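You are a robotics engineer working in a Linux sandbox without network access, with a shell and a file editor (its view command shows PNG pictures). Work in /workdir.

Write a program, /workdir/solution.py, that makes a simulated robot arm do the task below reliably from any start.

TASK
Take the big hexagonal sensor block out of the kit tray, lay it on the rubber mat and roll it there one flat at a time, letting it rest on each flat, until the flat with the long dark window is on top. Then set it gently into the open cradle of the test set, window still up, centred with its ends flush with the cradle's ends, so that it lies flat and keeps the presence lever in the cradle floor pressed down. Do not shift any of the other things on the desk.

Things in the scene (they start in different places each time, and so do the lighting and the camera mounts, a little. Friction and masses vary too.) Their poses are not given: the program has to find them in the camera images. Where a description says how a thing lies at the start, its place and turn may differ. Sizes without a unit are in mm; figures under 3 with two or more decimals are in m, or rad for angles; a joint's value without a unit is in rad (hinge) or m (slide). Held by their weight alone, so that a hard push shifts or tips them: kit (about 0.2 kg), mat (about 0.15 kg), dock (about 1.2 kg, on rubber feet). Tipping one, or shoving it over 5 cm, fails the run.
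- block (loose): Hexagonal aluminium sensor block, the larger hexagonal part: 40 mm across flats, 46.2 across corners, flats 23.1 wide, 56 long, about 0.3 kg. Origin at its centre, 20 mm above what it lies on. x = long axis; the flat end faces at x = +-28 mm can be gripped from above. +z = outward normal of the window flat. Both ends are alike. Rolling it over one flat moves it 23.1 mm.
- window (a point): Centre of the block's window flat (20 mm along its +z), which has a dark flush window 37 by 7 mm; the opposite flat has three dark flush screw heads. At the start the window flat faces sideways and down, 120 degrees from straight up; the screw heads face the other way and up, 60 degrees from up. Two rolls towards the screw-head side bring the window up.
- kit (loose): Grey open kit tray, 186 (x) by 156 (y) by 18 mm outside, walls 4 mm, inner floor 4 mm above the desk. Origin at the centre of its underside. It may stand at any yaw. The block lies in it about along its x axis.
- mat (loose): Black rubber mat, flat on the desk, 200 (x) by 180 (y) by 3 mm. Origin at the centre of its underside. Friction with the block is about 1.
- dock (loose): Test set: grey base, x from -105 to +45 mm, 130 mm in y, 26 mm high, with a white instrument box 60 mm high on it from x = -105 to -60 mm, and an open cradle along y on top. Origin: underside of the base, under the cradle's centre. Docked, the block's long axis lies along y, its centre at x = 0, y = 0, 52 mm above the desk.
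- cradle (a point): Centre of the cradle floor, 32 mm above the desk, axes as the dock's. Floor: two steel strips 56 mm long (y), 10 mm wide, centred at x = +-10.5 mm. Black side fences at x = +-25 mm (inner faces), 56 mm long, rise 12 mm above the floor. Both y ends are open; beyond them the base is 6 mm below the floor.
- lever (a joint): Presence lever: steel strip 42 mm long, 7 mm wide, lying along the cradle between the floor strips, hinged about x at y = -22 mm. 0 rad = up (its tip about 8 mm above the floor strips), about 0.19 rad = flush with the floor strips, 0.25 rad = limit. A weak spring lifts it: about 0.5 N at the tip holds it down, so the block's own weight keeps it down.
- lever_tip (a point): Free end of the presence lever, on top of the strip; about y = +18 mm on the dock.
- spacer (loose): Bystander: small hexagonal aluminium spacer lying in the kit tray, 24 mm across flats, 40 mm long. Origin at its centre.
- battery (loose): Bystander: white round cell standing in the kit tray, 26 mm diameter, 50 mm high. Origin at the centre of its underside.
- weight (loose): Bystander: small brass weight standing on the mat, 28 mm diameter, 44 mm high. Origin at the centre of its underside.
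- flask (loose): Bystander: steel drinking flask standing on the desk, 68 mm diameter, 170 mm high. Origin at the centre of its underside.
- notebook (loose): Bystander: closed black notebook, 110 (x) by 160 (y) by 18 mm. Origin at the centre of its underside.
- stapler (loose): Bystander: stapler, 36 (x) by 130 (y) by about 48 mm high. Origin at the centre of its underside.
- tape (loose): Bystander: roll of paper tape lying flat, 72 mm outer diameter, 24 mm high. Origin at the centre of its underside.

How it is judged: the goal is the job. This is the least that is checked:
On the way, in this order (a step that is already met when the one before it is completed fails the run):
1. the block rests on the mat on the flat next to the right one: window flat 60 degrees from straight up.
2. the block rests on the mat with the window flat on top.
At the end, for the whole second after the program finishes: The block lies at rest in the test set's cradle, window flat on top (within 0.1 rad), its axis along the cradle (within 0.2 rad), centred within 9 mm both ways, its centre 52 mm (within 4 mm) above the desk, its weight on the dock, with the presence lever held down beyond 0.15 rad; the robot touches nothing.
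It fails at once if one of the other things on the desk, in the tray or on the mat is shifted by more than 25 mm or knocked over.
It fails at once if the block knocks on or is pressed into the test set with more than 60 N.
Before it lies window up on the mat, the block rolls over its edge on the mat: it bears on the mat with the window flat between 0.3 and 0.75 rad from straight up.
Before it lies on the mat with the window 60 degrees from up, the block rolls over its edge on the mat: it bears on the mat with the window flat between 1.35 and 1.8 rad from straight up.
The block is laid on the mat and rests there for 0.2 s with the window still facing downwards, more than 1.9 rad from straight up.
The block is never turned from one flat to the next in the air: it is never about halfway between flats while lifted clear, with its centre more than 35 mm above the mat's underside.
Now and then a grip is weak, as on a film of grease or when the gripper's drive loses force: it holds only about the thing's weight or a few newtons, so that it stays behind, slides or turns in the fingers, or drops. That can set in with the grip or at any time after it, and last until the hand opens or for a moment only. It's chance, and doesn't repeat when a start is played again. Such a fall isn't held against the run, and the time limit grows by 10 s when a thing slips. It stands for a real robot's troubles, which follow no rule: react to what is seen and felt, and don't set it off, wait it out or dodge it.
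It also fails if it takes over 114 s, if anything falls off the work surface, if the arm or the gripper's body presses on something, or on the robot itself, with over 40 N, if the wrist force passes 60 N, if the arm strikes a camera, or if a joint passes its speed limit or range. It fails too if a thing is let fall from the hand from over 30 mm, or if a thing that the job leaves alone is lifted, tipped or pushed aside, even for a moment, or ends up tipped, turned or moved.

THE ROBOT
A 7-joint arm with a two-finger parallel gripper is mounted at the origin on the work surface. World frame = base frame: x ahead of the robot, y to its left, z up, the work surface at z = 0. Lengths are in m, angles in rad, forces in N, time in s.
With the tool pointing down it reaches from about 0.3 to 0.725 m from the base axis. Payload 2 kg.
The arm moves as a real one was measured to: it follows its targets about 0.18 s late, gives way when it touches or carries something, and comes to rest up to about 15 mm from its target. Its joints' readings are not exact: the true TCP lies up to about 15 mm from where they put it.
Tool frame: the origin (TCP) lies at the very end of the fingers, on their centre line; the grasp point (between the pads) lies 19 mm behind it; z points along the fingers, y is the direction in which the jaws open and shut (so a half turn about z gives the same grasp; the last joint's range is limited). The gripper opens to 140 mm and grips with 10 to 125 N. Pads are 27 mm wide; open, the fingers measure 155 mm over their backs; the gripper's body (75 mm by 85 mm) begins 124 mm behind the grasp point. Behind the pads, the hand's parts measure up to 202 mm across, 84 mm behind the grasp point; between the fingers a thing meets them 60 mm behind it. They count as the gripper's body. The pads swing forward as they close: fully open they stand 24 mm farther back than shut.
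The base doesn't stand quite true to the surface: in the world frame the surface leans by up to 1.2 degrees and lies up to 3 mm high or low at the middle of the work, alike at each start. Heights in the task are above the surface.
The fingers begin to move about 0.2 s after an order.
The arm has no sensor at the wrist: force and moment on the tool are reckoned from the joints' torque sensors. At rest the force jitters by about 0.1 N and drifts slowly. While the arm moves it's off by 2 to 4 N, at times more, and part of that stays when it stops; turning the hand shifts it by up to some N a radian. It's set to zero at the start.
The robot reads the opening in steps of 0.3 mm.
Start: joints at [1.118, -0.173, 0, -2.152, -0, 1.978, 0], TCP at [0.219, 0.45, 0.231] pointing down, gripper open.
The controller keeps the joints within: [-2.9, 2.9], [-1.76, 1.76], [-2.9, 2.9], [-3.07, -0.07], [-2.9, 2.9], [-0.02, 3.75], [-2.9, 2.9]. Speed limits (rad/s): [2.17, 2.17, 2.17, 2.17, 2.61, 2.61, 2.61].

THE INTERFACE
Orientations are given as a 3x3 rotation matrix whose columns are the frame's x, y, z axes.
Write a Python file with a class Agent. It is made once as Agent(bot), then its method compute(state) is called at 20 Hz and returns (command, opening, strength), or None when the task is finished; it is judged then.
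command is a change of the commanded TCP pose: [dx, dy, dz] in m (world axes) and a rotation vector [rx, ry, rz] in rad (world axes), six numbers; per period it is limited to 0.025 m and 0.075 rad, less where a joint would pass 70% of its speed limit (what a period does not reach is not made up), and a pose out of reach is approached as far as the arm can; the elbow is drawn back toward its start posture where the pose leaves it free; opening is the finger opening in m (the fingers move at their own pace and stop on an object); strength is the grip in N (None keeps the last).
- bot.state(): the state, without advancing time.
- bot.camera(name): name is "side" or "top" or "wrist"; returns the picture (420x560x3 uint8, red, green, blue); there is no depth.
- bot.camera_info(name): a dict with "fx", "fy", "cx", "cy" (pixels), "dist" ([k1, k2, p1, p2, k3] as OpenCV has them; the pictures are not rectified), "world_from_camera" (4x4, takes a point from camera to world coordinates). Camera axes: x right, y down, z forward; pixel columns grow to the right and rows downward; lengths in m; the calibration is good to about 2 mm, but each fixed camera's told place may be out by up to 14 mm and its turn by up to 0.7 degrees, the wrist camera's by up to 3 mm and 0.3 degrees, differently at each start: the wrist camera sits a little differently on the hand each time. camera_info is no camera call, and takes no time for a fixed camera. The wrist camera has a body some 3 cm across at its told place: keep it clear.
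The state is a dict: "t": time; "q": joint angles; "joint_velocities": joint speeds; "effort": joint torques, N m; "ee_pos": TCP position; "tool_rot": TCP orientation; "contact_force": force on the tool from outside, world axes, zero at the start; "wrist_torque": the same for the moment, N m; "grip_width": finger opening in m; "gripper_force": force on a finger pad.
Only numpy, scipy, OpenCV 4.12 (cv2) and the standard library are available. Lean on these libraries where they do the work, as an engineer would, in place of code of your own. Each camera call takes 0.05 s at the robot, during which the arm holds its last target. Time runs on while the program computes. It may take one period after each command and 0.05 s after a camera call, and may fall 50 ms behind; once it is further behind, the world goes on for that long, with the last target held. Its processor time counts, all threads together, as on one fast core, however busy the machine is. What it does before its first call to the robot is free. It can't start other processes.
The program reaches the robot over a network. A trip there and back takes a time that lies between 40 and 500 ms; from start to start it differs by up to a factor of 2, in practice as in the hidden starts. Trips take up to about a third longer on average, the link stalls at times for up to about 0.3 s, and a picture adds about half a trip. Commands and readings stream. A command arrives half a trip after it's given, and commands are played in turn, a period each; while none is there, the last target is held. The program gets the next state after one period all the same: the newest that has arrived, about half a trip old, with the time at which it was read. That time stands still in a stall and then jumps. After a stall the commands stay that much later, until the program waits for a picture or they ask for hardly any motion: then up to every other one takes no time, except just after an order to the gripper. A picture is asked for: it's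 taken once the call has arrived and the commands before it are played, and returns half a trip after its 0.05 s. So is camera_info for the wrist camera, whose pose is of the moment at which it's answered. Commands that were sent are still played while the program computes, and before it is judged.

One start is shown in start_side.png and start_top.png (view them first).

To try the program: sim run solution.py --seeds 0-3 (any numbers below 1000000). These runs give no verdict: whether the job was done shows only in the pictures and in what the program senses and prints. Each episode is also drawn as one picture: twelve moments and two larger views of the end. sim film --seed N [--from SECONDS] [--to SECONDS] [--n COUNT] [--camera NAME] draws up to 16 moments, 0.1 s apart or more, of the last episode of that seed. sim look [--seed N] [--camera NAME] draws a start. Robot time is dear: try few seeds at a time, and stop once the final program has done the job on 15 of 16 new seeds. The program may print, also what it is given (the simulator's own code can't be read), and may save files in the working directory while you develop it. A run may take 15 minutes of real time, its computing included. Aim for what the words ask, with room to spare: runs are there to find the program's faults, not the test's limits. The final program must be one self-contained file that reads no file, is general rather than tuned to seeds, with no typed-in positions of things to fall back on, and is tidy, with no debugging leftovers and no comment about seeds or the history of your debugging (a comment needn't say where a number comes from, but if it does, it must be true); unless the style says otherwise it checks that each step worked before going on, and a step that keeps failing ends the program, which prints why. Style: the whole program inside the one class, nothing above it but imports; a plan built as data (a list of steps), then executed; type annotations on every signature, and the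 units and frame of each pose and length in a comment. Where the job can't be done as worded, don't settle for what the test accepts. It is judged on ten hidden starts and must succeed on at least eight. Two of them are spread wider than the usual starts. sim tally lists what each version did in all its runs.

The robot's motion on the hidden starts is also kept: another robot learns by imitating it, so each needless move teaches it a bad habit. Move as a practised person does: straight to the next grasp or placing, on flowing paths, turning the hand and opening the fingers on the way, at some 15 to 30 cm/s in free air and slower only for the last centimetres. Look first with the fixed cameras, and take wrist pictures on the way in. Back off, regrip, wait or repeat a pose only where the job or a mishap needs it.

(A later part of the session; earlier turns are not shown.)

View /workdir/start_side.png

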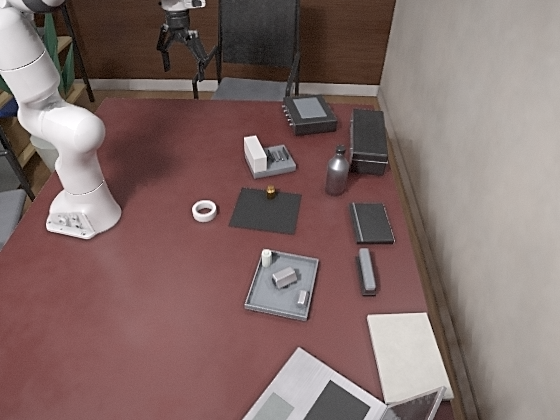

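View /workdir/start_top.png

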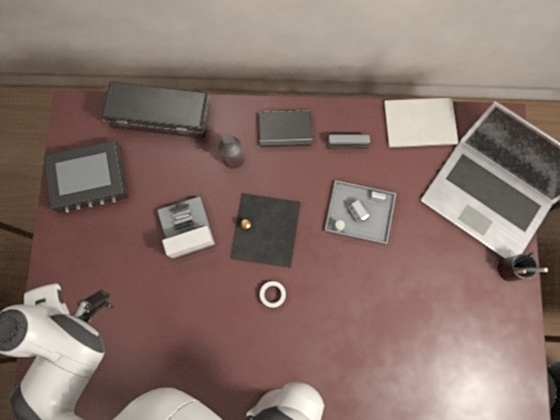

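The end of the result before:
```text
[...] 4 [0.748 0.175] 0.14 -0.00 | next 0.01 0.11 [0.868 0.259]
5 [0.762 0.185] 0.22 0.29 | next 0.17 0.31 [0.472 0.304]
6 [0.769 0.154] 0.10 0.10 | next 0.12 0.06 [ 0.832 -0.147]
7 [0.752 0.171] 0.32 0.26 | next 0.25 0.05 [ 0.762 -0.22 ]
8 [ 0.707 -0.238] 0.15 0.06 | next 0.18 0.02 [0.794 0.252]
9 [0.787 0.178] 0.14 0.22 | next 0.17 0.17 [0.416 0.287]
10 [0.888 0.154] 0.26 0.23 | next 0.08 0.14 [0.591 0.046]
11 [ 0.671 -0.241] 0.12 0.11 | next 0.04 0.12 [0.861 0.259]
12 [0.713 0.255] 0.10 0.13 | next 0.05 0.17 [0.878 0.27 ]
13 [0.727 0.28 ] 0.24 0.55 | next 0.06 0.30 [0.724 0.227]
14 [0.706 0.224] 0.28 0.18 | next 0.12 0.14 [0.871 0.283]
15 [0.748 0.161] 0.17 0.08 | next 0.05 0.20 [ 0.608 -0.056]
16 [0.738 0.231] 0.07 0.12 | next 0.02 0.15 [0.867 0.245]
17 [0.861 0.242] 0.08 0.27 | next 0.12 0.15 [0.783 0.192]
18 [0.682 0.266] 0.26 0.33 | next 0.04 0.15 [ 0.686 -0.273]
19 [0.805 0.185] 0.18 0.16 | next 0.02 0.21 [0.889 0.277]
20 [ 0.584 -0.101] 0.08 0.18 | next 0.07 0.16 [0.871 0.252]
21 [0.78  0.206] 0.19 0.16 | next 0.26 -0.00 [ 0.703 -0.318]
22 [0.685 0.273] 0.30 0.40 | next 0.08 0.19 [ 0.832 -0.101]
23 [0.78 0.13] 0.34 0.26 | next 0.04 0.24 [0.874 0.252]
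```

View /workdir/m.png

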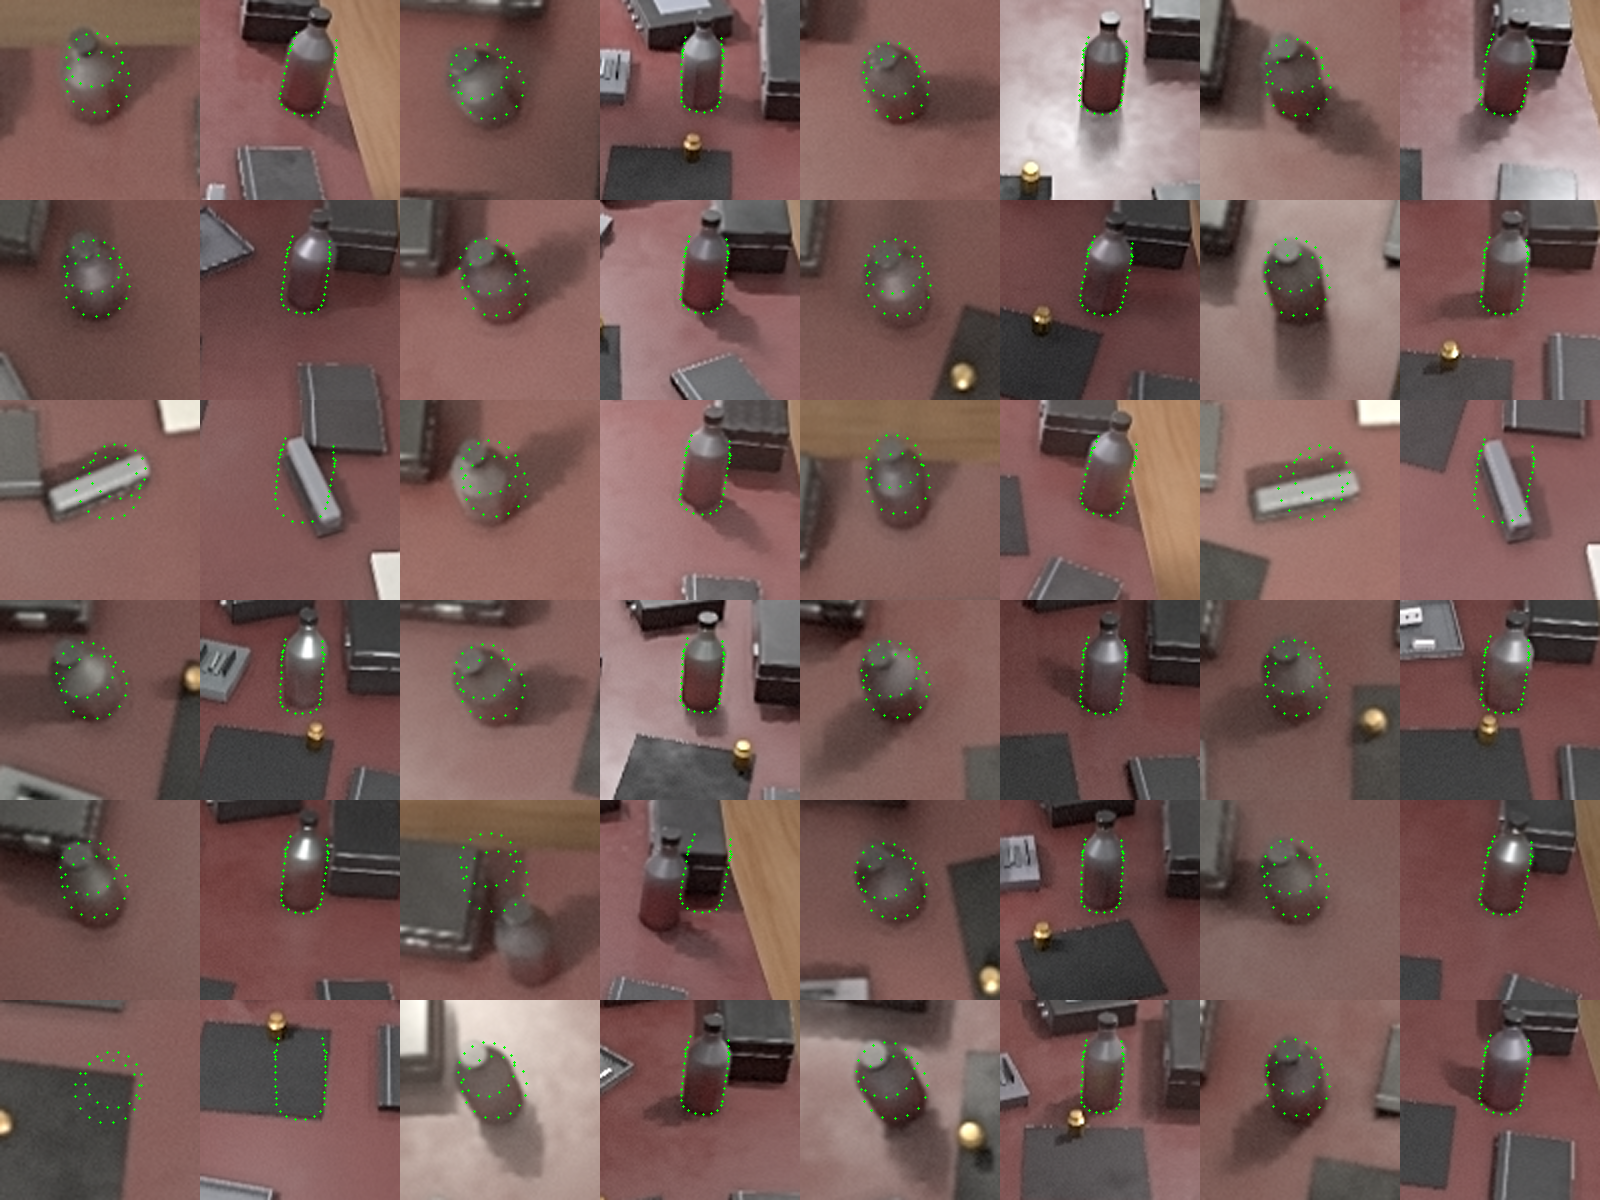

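```bash
cd /workdir; python3 - <<'E'
s=open('solution.py').read()
a=s.index('            "flask from above": [');b=s.index("        }\n        return {name")
s=s[:a]+'''            "flask from above": [self._arc(0.12, 0.033, a, a + np.pi / 4, faint=0.03, **grey) for a in np.arange(8) * np.pi / 4],
            "flask": [self._line((0, y * r, low), (0, y * r, high), (0, y, 0), faint=0.04) for y in (-1, 1)
                      for r, low, high in ((0.034, 0, 0.035), (0.034, 0.035, 0.07), (0.034, 0.07, 0.11), (0.014, 0.158, 0.17))]
            + [self._arc(0.002, 0.033, a, a + np.pi / 2, faint=0.04) for a in (np.pi / 2, np.pi)],
'''+s[b:]
s=s.replace("        quarters = np.arange(4) * np.pi / 2\n","")
s=s.replace("weight: float = 1.0) -> Edge:","weight: float = 1.0, faint: float = 0.15) -> Edge:").replace("sign, layer, weight)","sign, layer, weight, faint)")
s=s.replace("        weight: Any\n","        weight: Any\n        faint: Any           # the contrast that counts as half an edge\n")
s=s.replace("(np.abs(step) + 0.15)","(np.abs(step) + model.faint[:, None].astype(np.float32))")
s=s.replace('cells + skew, 0.005)','cells + skew, 0.004)')
s=s.replace("(0.004, 0.004, 0, 0, 0), (0.004, 0.004, 1, 1, 1))).reshape","(0.005, 0.005, 0, 0, 0), (0.0025, 0.005, 1, 1, 1))).reshape")
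open('solution.py','w').write(s)
E
python3 dev/t_flask.py
```

```text
0 [0.8825 0.11  ] 0.67 0.68 | next 0.67 0.34 [0.334 0.009]
1 [0.677 0.334] 0.68 0.62 | next 0.70 0.28 [0.32  0.063]
2 [0.731 0.152] 0.68 0.78 | next 0.50 0.45 [ 0.701 -0.212]
3 [0.801 0.149] 0.60 0.63 | next 0.58 0.35 [ 0.673 -0.175]
4 [0.7565 0.18  ] 0.65 0.47 | next 0.59 0.22 [ 0.661 -0.219]
5 [0.7615 0.182 ] 0.65 0.66 | next 0.66 0.39 [ 0.339 -0.033]
6 [0.768 0.154] 0.64 0.51 | next 0.60 0.34 [ 0.7145 -0.194 ]
7 [0.754 0.173] 0.65 0.59 | next 0.59 0.47 [ 0.7635 -0.163 ]
8 [0.33  0.058] 0.70 0.32 | next 0.67 0.31 [0.736 0.154]
9 [0.789 0.184] 0.65 0.59 | next 0.66 0.35 [ 0.3435 -0.049 ]
10 [0.885 0.154] 0.68 0.58 | next 0.66 0.30 [0.3555 0.019 ]
11 [ 0.346 -0.056] 0.75 0.36 | next 0.68 0.37 [0.738 0.154]
12 [0.717 0.261] 0.66 0.53 | next 0.66 0.28 [ 0.39  -0.014]
13 [0.7265 0.285 ] 0.67 0.75 | next 0.53 0.40 [ 0.7075 -0.308 ]
14 [0.7055 0.222 ] 0.69 0.52 | next 0.69 0.32 [ 0.3155 -0.044 ]
15 [0.752 0.163] 0.66 0.51 | next 0.67 0.19 [0.353 0.04 ]
16 [0.7335 0.229 ] 0.55 0.50 | next 0.31 0.52 [ 0.372 -0.303]
17 [0.785 0.191] 0.56 0.64 | next 0.58 0.35 [ 0.663 -0.243]
18 [0.682 0.273] 0.65 0.56 | next 0.64 0.34 [0.397 0.016]
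19 [0.806 0.182] 0.61 0.55 | next 0.69 0.30 [ 0.379 -0.021]
20 [0.7705 0.119 ] 0.68 0.46 | next 0.71 0.35 [ 0.3555 -0.012 ]
21 [0.782 0.208] 0.40 0.64 | next 0.57 0.35 [ 0.71  -0.324]
22 [0.6845 0.275 ] 0.60 0.59 | next 0.55 0.36 [ 0.764 -0.194]
23 [0.782 0.135] 0.68 0.62 | next 0.48 0.47 [ 0.729 -0.236]
```

```bash
cd /workdir; python3 - <<'E'
s=open('solution.py').read()
s=s.replace('''[self._arc(0.12, 0.033, a, a + np.pi / 4, faint=0.03, **grey) for a in np.arange(8) * np.pi / 4],''','''[self._arc(0.12, 0.033, a, a + np.pi / 2, **kind) for a in np.arange(4) * np.pi / 2
                                 for kind in ({**grey, "faint": 0.03}, {"sign": 1, "faint": 0.5, "weight": 0.7})],''')
open('solution.py','w').write(s)
E
python3 dev/t_flask.py
```

```text
0 [0.8825 0.11  ] 0.30 0.68 | next 0.31 0.38 [ 0.6915 -0.194 ]
1 [0.6775 0.338 ] 0.34 0.61 | next 0.21 0.43 [ 0.708 -0.079]
2 [0.731 0.152] 0.38 0.78 | next 0.21 0.49 [ 0.7005 -0.215 ]
3 [0.801 0.149] 0.32 0.63 | next 0.17 0.53 [ 0.787 -0.145]
4 [0.7565 0.182 ] 0.29 0.47 | next 0.34 0.22 [ 0.661 -0.219]
5 [0.7615 0.182 ] 0.33 0.66 | next 0.27 0.43 [ 0.661 -0.273]
6 [0.768 0.154] 0.30 0.51 | next 0.26 0.36 [ 0.71  -0.205]
7 [0.754 0.173] 0.42 0.59 | next 0.30 0.48 [ 0.7615 -0.161 ]
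8 [ 0.701 -0.24 ] 0.31 0.35 | next 0.24 0.39 [0.738 0.147]
9 [0.785 0.18 ] 0.28 0.59 | next 0.31 0.32 [ 0.722 -0.208]
10 [0.885 0.156] 0.35 0.58 | next 0.25 0.34 [ 0.78  -0.138]
11 [ 0.638 -0.189] 0.38 0.36 | next 0.31 0.38 [0.7425 0.159 ]
12 [0.717 0.261] 0.25 0.53 | next 0.28 0.29 [ 0.694 -0.247]
13 [0.7265 0.285 ] 0.37 0.75 | next 0.28 0.40 [ 0.7075 -0.308 ]
14 [0.7055 0.222 ] 0.32 0.52 | next 0.26 0.34 [ 0.6655 -0.156 ]
15 [0.752 0.163] 0.32 0.51 | next 0.15 0.45 [ 0.6515 -0.245 ]
16 [0.7335 0.229 ] 0.22 0.50 | next 0.21 0.34 [ 0.71  -0.245]
17 [0.7845 0.189 ] 0.21 0.66 | next 0.29 0.35 [ 0.663 -0.245]
18 [0.682 0.273] 0.34 0.56 | next 0.30 0.34 [ 0.675 -0.264]
19 [0.8035 0.187 ] 0.33 0.51 | next 0.14 0.52 [0.8895 0.273 ]
20 [0.7705 0.119 ] 0.30 0.46 | next 0.31 0.25 [ 0.8265 -0.138 ]
21 [0.782 0.208] 0.27 0.64 | next 0.32 0.35 [ 0.71  -0.324]
22 [0.6845 0.271 ] 0.33 0.60 | next 0.30 0.38 [ 0.764 -0.198]
23 [0.782 0.135] 0.39 0.62 | next 0.27 0.47 [ 0.729 -0.236]
```

```bash
cd /workdir; cp solution.py /tmp/s0.py; python3 - <<'E'
s=open('solution.py').read()
s=s.replace('''            + [self._arc(0.002, 0.033,''','''            + [self._line((0, y * 0.032, 0.06), (0, y * 0.032, 0.12), (0, y, 0), faint=0.02, weight=2.0, **grey) for y in (-1, 1)]
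            + [self._arc(0.002, 0.033,''')
open('solution.py','w').write(s)
E
python3 dev/t_flask.py
```

View /workdir/m.png

```text
0 [0.8825 0.11  ] 0.30 0.68 | next 0.31 0.31 [ 0.689 -0.208]
1 [0.6775 0.338 ] 0.34 0.65 | next 0.29 0.32 [ 0.645 -0.147]
2 [0.7285 0.159 ] 0.38 0.58 | next 0.30 0.31 [ 0.7075 -0.205 ]
3 [0.801 0.149] 0.32 0.44 | next 0.28 0.36 [ 0.6775 -0.236 ]
4 [0.7545 0.177 ] 0.29 0.46 | next 0.34 0.26 [ 0.661 -0.219]
5 [0.761 0.184] 0.33 0.53 | next 0.27 0.31 [ 0.661 -0.273]
6 [0.768 0.154] 0.30 0.53 | next 0.26 0.28 [ 0.71  -0.205]
7 [0.754 0.173] 0.42 0.61 | next 0.27 0.37 [ 0.773 -0.226]
8 [ 0.7055 -0.254 ] 0.32 0.42 | next 0.30 0.41 [0.736 0.154]
9 [0.785 0.18 ] 0.28 0.50 | next 0.26 0.31 [ 0.787 -0.546]
10 [0.885 0.154] 0.35 0.62 | next 0.29 0.32 [ 0.67 -0.24]
11 [0.7425 0.159 ] 0.31 0.43 | next 0.22 0.50 [ 0.6705 -0.252 ]
12 [0.717 0.261] 0.25 0.59 | next 0.29 0.29 [ 0.6985 -0.245 ]
13 [0.7285 0.287 ] 0.36 0.69 | next 0.28 0.27 [ 0.7075 -0.31  ]
14 [0.7075 0.222 ] 0.31 0.57 | next 0.26 0.35 [ 0.6655 -0.156 ]
15 [0.752 0.163] 0.32 0.55 | next 0.25 0.26 [ 0.6705 -0.259 ]
16 [0.7335 0.229 ] 0.22 0.48 | next 0.21 0.39 [ 0.71  -0.245]
17 [0.785 0.191] 0.22 0.52 | next 0.27 0.34 [ 0.675 -0.247]
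18 [0.682 0.273] 0.34 0.61 | next 0.30 0.28 [ 0.677 -0.264]
19 [0.8035 0.187 ] 0.33 0.52 | next 0.28 0.37 [ 0.696 -0.247]
20 [0.7705 0.119 ] 0.30 0.53 | next 0.27 0.32 [ 0.827 -0.217]
21 [0.782 0.208] 0.27 0.60 | next 0.32 0.27 [ 0.71  -0.324]
22 [0.6845 0.275 ] 0.33 0.63 | next 0.31 0.39 [ 0.7635 -0.198 ]
23 [0.7825 0.135 ] 0.40 0.64 | next 0.22 0.39 [0.876 0.254]
```

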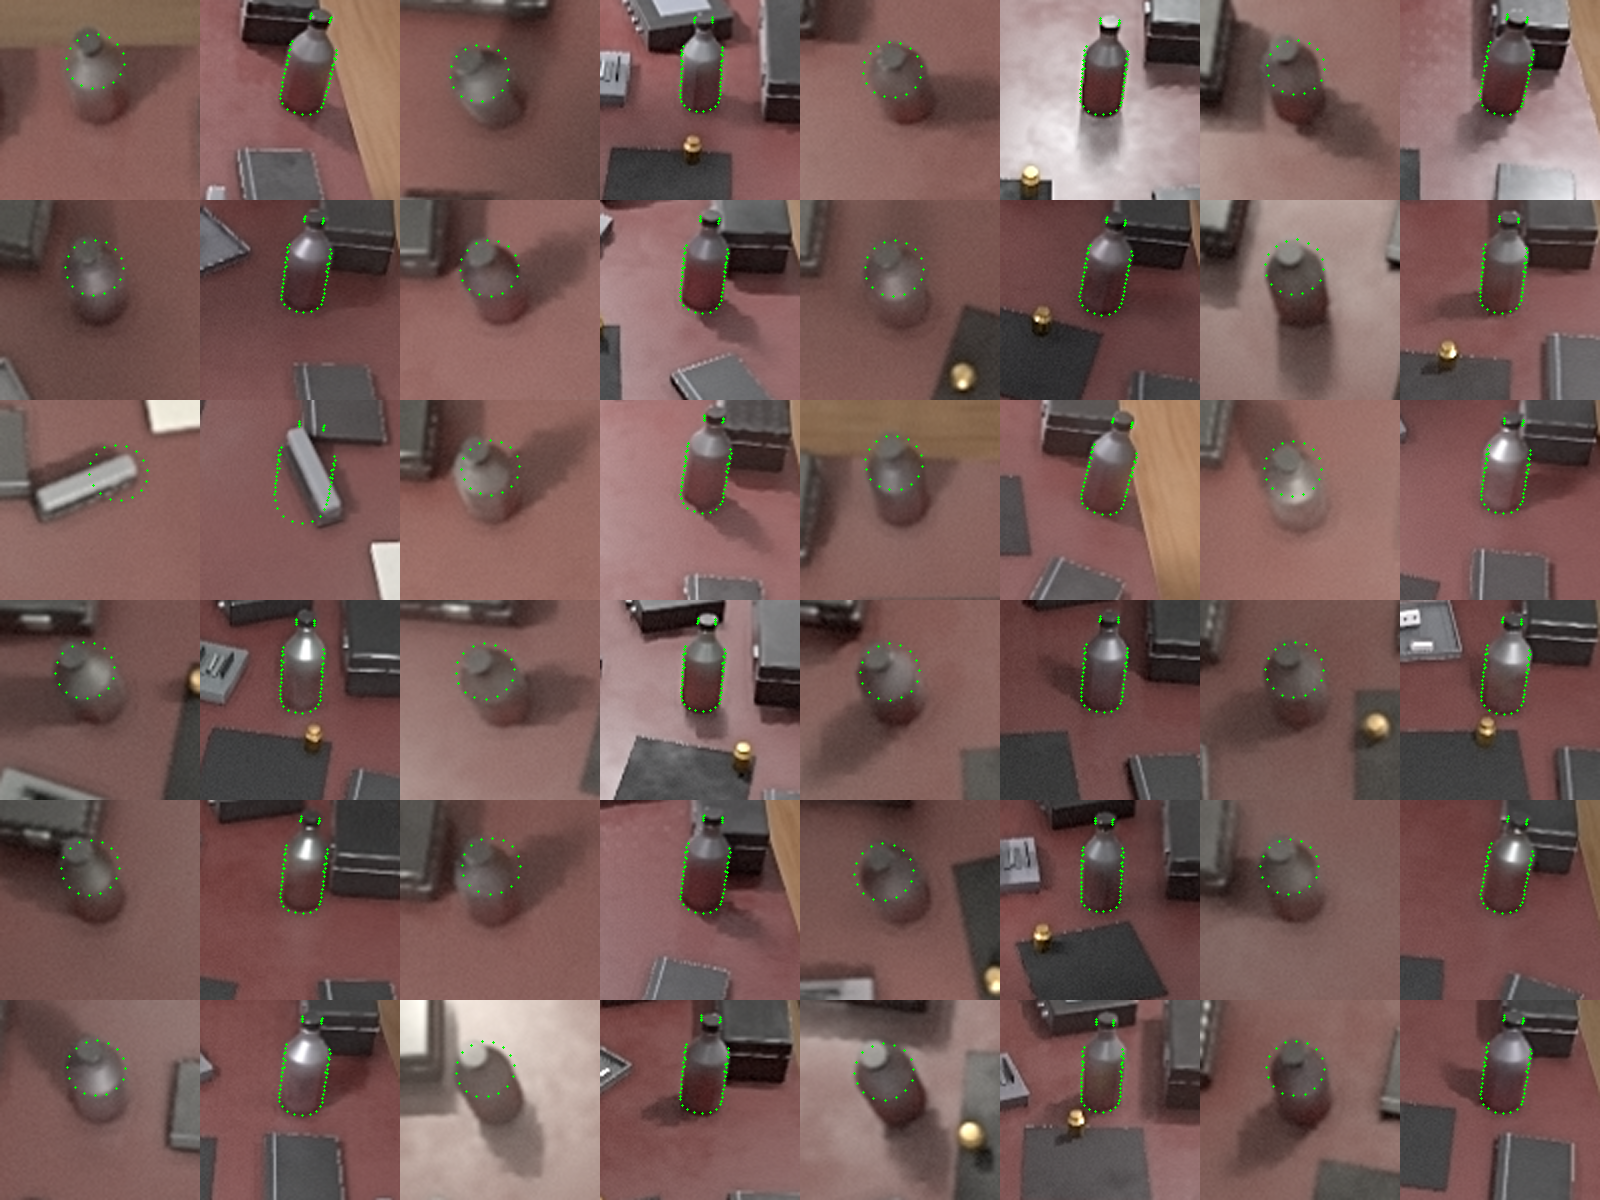

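```bash
cd /workdir; python3 - <<'E'
s=open('solution.py').read()
s=s.replace('''        self.flask = cells[np.argmax(both)]
''','''        best = cells[np.argmax(both)]
        rivals = np.where(np.linalg.norm((cells - best)[:, :2], axis=1) > 0.08, both, -np.inf)
        self.flasks = np.array([best, cells[np.argmax(rivals)] if rivals.max() > both.max() - 0.08 else best])
''')
s=s.replace("self.weight = self.flask = np.zeros(5)\n","self.weight = np.zeros(5)\n        self.flasks = np.zeros((2, 5))  # its two likeliest places; both are kept clear of\n")
s=s.replace("self.weight, self.flask = (","self.weight, self.flasks = (").replace("self.weight, self.flask))","self.weight, self.flasks))")
s=s.replace('''        tall = np.array([(*self.flask[:2], 0.17, 0.04), (*self.weight[:2], 0.047, 0.014), *box])''','''        flasks = [(*flask[:2], 0.17, 0.036) for flask in self.flasks]
        tall = np.array(box + flasks + [(*self.weight[:2], 0.047, 0.014)])''')
open('solution.py','w').write(s)
E
cat > dev/tail.py <<'E'

import pickle as _pk, time as _tm
_Base=Agent
class Agent(_Base):
    def __init__(s,bot):
        s.log=[];s.views=[];s.matches=[];s.events=[]
        super().__init__(bot)
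    def _view(s,rgb,info):
        v=super()._view(rgb,info);s.views.append(dict(rgb=rgb,info=dict(info),st=s.state,prior={k:np.copy(getattr(s,k)) for k in ('block','tray','mat','dock','target','weight','flasks')},holding=s.holding));return v
    def _match(s,view,name,*a):
        r=super()._match(view,name,*a);s.matches.append((len(s.views)-1,name,r[0].copy(),float(r[1])));return r
    def _report(s,t):
        s.events.append((s.state['t'],t));super()._report(t)
    def compute(s,st):
        try: r=super().compute(st)
        except Exception:
            import traceback;print(traceback.format_exc());r=None
        g=s.job;names=[]
        while g is not None and hasattr(g,'gi_code'): names.append(g.gi_code.co_name);g=g.gi_yieldfrom
        s.log.append(dict(st,target=s.target.copy(),hand=s._hand(),trim=s.trim.copy(),sent=s.sent_position.copy(),opening=s.opening,where='/'.join(n[1:] for n in names[2:] if n not in('_tick','_hold')),block=s.block.copy(),cmd=None if r is None else r[0]))
        if r is None: _pk.dump((s.log,s.views,s.matches,s.events),open('/workdir/data/last.pkl','wb'))
        elif len(s.log)%100==0 and False: pass
        return r
E
cat > dev/go.sh <<'E'
#!/bin/bash
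cd /workdir; cat solution.py dev/tail.py > dev/logged.py
for s in "$@"; do rm -f data/last.pkl; sim run dev/logged.py --seeds $s-$s | grep -v '^1 run'; [ -f data/last.pkl ] && mv data/last.pkl data/run$s.pkl; done
E
chmod +x dev/go.sh
cat > dev/show.py <<'E'
from common import *
from kin import plot
s=sys.argv[1]
log,views,matches,events=pickle.load(open(f'data/run{s}.pkl','rb'))
A=Agent(Fake(log[0]));ims=[]
for i,n,p,sc in matches:
    if i<2: continue
    v=views[i];V=A._view(v['rgb'],v['info']);pr=v['prior']['block' if n=='block' else 'tray' if n=='tray' else 'dock']
    print(i,'%.1f'%v['st']['t'],n,p,'%.2f'%sc,'d',((p-A._facing(pr,p[3]))*1000).round(1))
    ims.append(crop(A,V,[(n,p)],{'block':70,'tray':150,'dock':110,'cradle':60}[n],360))
sheet(ims,5)
w=None
for l in log:
    if l['where']!=w:
        w=l['where'];print('%5.2f'%l['t'],w.ljust(42),l['target'],((l['hand']-l['target'])*1000).round(0),l['contact_force'].round(1),'%.1f %.0f'%(l['grip_width']*1000,l['gripper_force']))
t=np.array([l['t'] for l in log]);H=np.array([l['hand'] for l in log]);T=np.array([l['target'] for l in log])
Td=T[np.maximum(np.arange(len(t))-8,0)]
E=np.clip(H-Td,-np.array([.015]*3+[.08]*2),[.015]*3+[.08]*2);F=np.array([l['contact_force'] for l in log]);tr=np.array([l['trim'] for l in log])
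plot([('z',t,[H[:,2],T[:,2]]),('lean',t,[H[:,4],T[:,4]]),('err xyz',t,E.T[:3]),('err yaw lean',t,E.T[3:]),('trim',t,tr.T[:3]),('force',t,F.T),('grip',t,[np.array([l['grip_width']*500 for l in log]),np.array([l['gripper_force'] for l in log])])],'p.png',H=170)
E
dev/go.sh 0; python3 dev/show.py 0
```

```text
seed 0: ran (41.64 s, 0.28 s of it while the program computed)
  peaks (forces smoothed over 0.04 s; joint_speed as a share of its limit): {'wrist_N': 13.12, 'joint_speed': 0.71}
  printed:
     11.5 s  done: lay the block on the mat
     19.1 s  done: roll it to the flat next to the right one
     27.5 s  done: roll it window up
     37.0 s  mishap: the block was not felt to touch down
     40.2 s  done: set it into the cradle
seed 0 drawn, picture: /workdir/pics/film_26_0.png
2 4.0 tray [0.6017 0.191  0.0024 3.1901 0.    ] 0.43 d [ 0.4 -0.7  2.4  9.3  0. ]
2 4.0 block [0.6189 0.1925 0.0259 0.9556 2.0944] 0.22 d [-1.7 -3.   1.9 17.7  0. ]
3 11.5 block [ 0.5619 -0.0485  0.0297  0.3241  2.0944] 0.22 d [  0.5  -2.2   1.5 -42.5   0. ]
4 19.1 block [ 0.5405 -0.053   0.0293  0.3416  1.0472] 0.26 d [-3.  -3.7 -1.9  9.8  0. ]
5 27.5 block [ 0.5217 -0.0554  0.0296  0.373   0.    ] 0.26 d [-1.7 -0.4 -1.6  8.6  0. ]
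6 33.6 block [ 0.5024 -0.3519  0.1189  0.2156  0.0082] 0.15 d [-1.5 -2.5 -2.7 -8.6 20.7]
6 33.6 dock [ 0.4766 -0.3595  0.0142  0.2227  0.    ] 0.50 d [-4.  -6.2 11.9 -3.1  0. ]
6 33.6 cradle [ 0.4767 -0.3598  0.0142  0.2227  0.    ] 0.59 d [-3.9 -6.5 11.9 -3.1  0. ]
7 40.2 block [ 0.4785 -0.364   0.0628  0.2029  0.    ] 0.24 d [  1.5  -2.5  -2.1 -19.3 151.3]
 0.00 find_block/follow                          [ 0.2205  0.4491  0.2316  1.1172 -0.0016] [-1.  1.  0.  1. -0.] [0. 0. 0.] 139.9 0
 3.05 find_block/wrist_view/settle               [0.6294 0.2076 0.115  0.9378 0.    ] [-28.  10.   8.   4.  -2.] [ 2.2 -0.1 -2.2] 81.9 0
 3.75 grip/follow                                [0.629  0.207  0.1134 0.9385 0.    ] [  3.   8.   1.   3. -12.] [-0.9  0.2 -3.3] 81.9 0
 4.96 grip/settle                                [0.6189 0.1925 0.0169 0.9556 0.    ] [ -0.   2.  33. -12.   1.] [-1.9 -0.2 -0.9] 81.9 0
 5.41 grip                                       [0.6189 0.1925 0.0169 0.9556 0.    ] [-2.  4. -1. -8. -1.] [-0.1  0.9  0.2] 81.9 0
 6.00 lay_on_mat/follow                          [0.6189 0.1925 0.0187 0.9556 0.    ] [ 0.  2. -1.  0. -5.] [ 0.3  1.4 -5.2] 54.3 52
 8.06 lay_on_mat/set_down                        [ 0.5626 -0.0462  0.0298  0.361  -0.0052] [-3. -8. 34.  6. 14.] [ 2.  -2.  -3.7] 54.3 52
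 9.05 lay_on_mat/rest_on_mat/let_go              [ 0.5626 -0.0462  0.0199  0.361  -0.0052] [ 1.  1. -0.  6. -4.] [-2.8 -2.7  2.7] 54.3 53
 9.56 lay_on_mat/rest_on_mat/follow              [ 0.5625 -0.0462  0.0202  0.3611  0.0005] [  1.   1.  -1.   4. -12.] [ 0.6 -2.4 -0.1] 81.1 0
10.61 lay_on_mat/rest_on_mat/wrist_view/settle   [ 0.5572 -0.0478  0.0244  0.3666  0.5236] [  -5.    2.   10.  -19. -139.] [ 2.5 -1.4 -0.4] 81.9 0
11.20 roll/grip/follow                           [ 0.5573 -0.0482  0.024   0.3599  0.5236] [ 7. -2. -0. -0. -9.] [-1.1 -0.9 -4.4] 81.9 0
11.77 roll/grip/settle                           [ 0.5576 -0.0499  0.0219  0.3241  0.5236] [ 6.  0.  2. 37. -8.] [ 0.4 -0.5 -3.8] 81.9 0
12.43 roll/grip                                  [ 0.5576 -0.0499  0.0219  0.3241  0.5236] [ 3. -2.  2. 11.  1.] [ 0.3 -0.1 -3. ] 81.9 0
13.07 roll/follow                                [ 0.5575 -0.0499  0.022   0.3241  0.5178] [3. 1. 2. 3. 6.] [ 3.4 -1.  -2.3] 53.8 53
14.87 roll/settle                                [ 0.5443 -0.0544  0.0219  0.3256 -0.5236] [  6.   7.   5. -14. 132.] [-0.2 -2.2  9.1] 53.8 54
15.26 roll/rest_on_mat/let_go                    [ 0.5443 -0.0544  0.0219  0.3256 -0.5236] [ 3.  7.  5.  6. 43.] [ 5.1 -1.   6.8] 53.8 54
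15.72 roll/rest_on_mat/follow                    [ 0.5442 -0.0544  0.0221  0.3257 -0.5178] [ 1.  6.  4. 10. 30.] [ 4.4 -0.2  1.5] 70.0 0
17.32 roll/rest_on_mat/wrist_view/settle         [ 0.5392 -0.0508  0.0274  0.3319  0.5236] [  -3.   10.    6.   -2. -338.] [-0.1 -1.5 -0.8] 81.9 0
18.82 roll/grip/follow                           [ 0.5385 -0.0516  0.0261  0.334   0.5236] [   7.   -0.   -0.   -1. -116.] [ 0.6 -1.5 -2.7] 81.9 0
19.34 roll/grip/settle                           [ 0.5362 -0.0545  0.0215  0.3416  0.5236] [   9.    3.    4.   -8. -116.] [ 1.8 -1.6 -3.1] 81.9 0
20.84 roll/grip                                  [ 0.5362 -0.0545  0.0215  0.3416  0.5236] [  -2.   -0.    2.   -4. -107.] [ 2.6 -1.  -2. ] 81.9 0
21.48 roll/follow                                [ 0.5362 -0.0545  0.0216  0.3416  0.5178] [   1.   -1.    3.   -0. -107.] [1.2 0.7 0.1] 54.1 53
23.28 roll/settle                                [ 0.5229 -0.0592  0.0215  0.3416 -0.5236] [  5.   6.   5.   6. 139.] [-1.6 -1.3  7.4] 54.1 54
23.79 roll/rest_on_mat/let_go                    [ 0.5229 -0.0592  0.0215  0.3416 -0.5236] [  2.   5.   4.  23. -22.] [5.1 0.1 4.7] 54.1 53
24.39 roll/rest_on_mat/follow                    [ 0.5229 -0.0592  0.0218  0.3419 -0.5179] [  1.   4.   3.  25. -32.] [ 1.6 -0.9  2.1] 66.0 0
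25.44 roll/rest_on_mat/wrist_view/settle         [ 0.5234 -0.055   0.0262  0.3644  0.    ] [   2.   -3.   -2.   -1. -366.] [ 1.2 -0.7 -0.1] 81.9 0
26.92 grip/follow                                [ 0.5229 -0.0551  0.0246  0.3668  0.    ] [   4.    0.    2.  -22. -155.] [-0.1 -2.4 -1.1] 81.9 0
27.62 grip/settle                                [ 0.5217 -0.0554  0.0206  0.373   0.    ] [   5.    0.    6.  -28. -155.] [ 0.5 -1.2 -1. ] 81.9 0
29.12 grip                                       [ 0.5217 -0.0554  0.0206  0.373   0.    ] [   1.   -2.   -0.   10. -146.] [ 2.2 -0.7  0.7] 81.9 0
29.81 lay_in_cradle/follow                       [ 0.5217 -0.0554  0.0223  0.373   0.    ] [   2.   -0.   -1.   13. -147.] [-1.2  0.1  1.9] 54.3 52
31.67 lay_in_cradle/wrist_view/settle            [ 0.5001 -0.3488  0.115   0.2258  0.    ] [   2.   51.   -3.   19. -149.] [ 3.8 -0.  -4.7] 54.3 51
33.16 lay_in_cradle/follow                       [ 0.4994 -0.3492  0.1146  0.2257 -0.005 ] [   3.   -4.   -1.  -10. -157.] [ 3.   0.6 -3.8] 54.3 51
34.41 lay_in_cradle/settle                       [ 0.4769 -0.3609  0.0707  0.2224 -0.17  ] [   0.   -4.   27.    5. -127.] [ 2.1 -2.9 -0.5] 54.3 51
35.91 lay_in_cradle/set_down                     [ 0.4769 -0.3609  0.0696  0.2224 -0.17  ] [  -1.    1.    1.   13. -152.] [-0.5 -2.  -2.5] 54.3 51
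37.00 let_go                                     [ 0.4769 -0.3609  0.0465  0.2224 -0.17  ] [   1.   -2.   13.    0. -151.] [ 1.6 -0.7 -0.2] 54.3 52
37.46 find_block/follow                          [ 0.4769 -0.3609  0.0468  0.2224 -0.1643] [   3.   -2.   11.   -6. -162.] [ 2.4 -3.1  3.2] 70.5 0
38.36 find_block/wrist_view/settle               [ 0.4917 -0.3582  0.115   0.2222  0.    ] [  -4.   -0.  -24.  -13. -164.] [ 2.4 -1.2  0.3] 81.9 0
39.86                                            [ 0.4917 -0.3582  0.115   0.2222  0.    ] [   1.   -1.   -2.   -8. -151.] [1.6 1.  0.7] 81.9 0
```

View /workdir/m.png

View /workdir/p.png

View /workdir/pics/film_26_0.png

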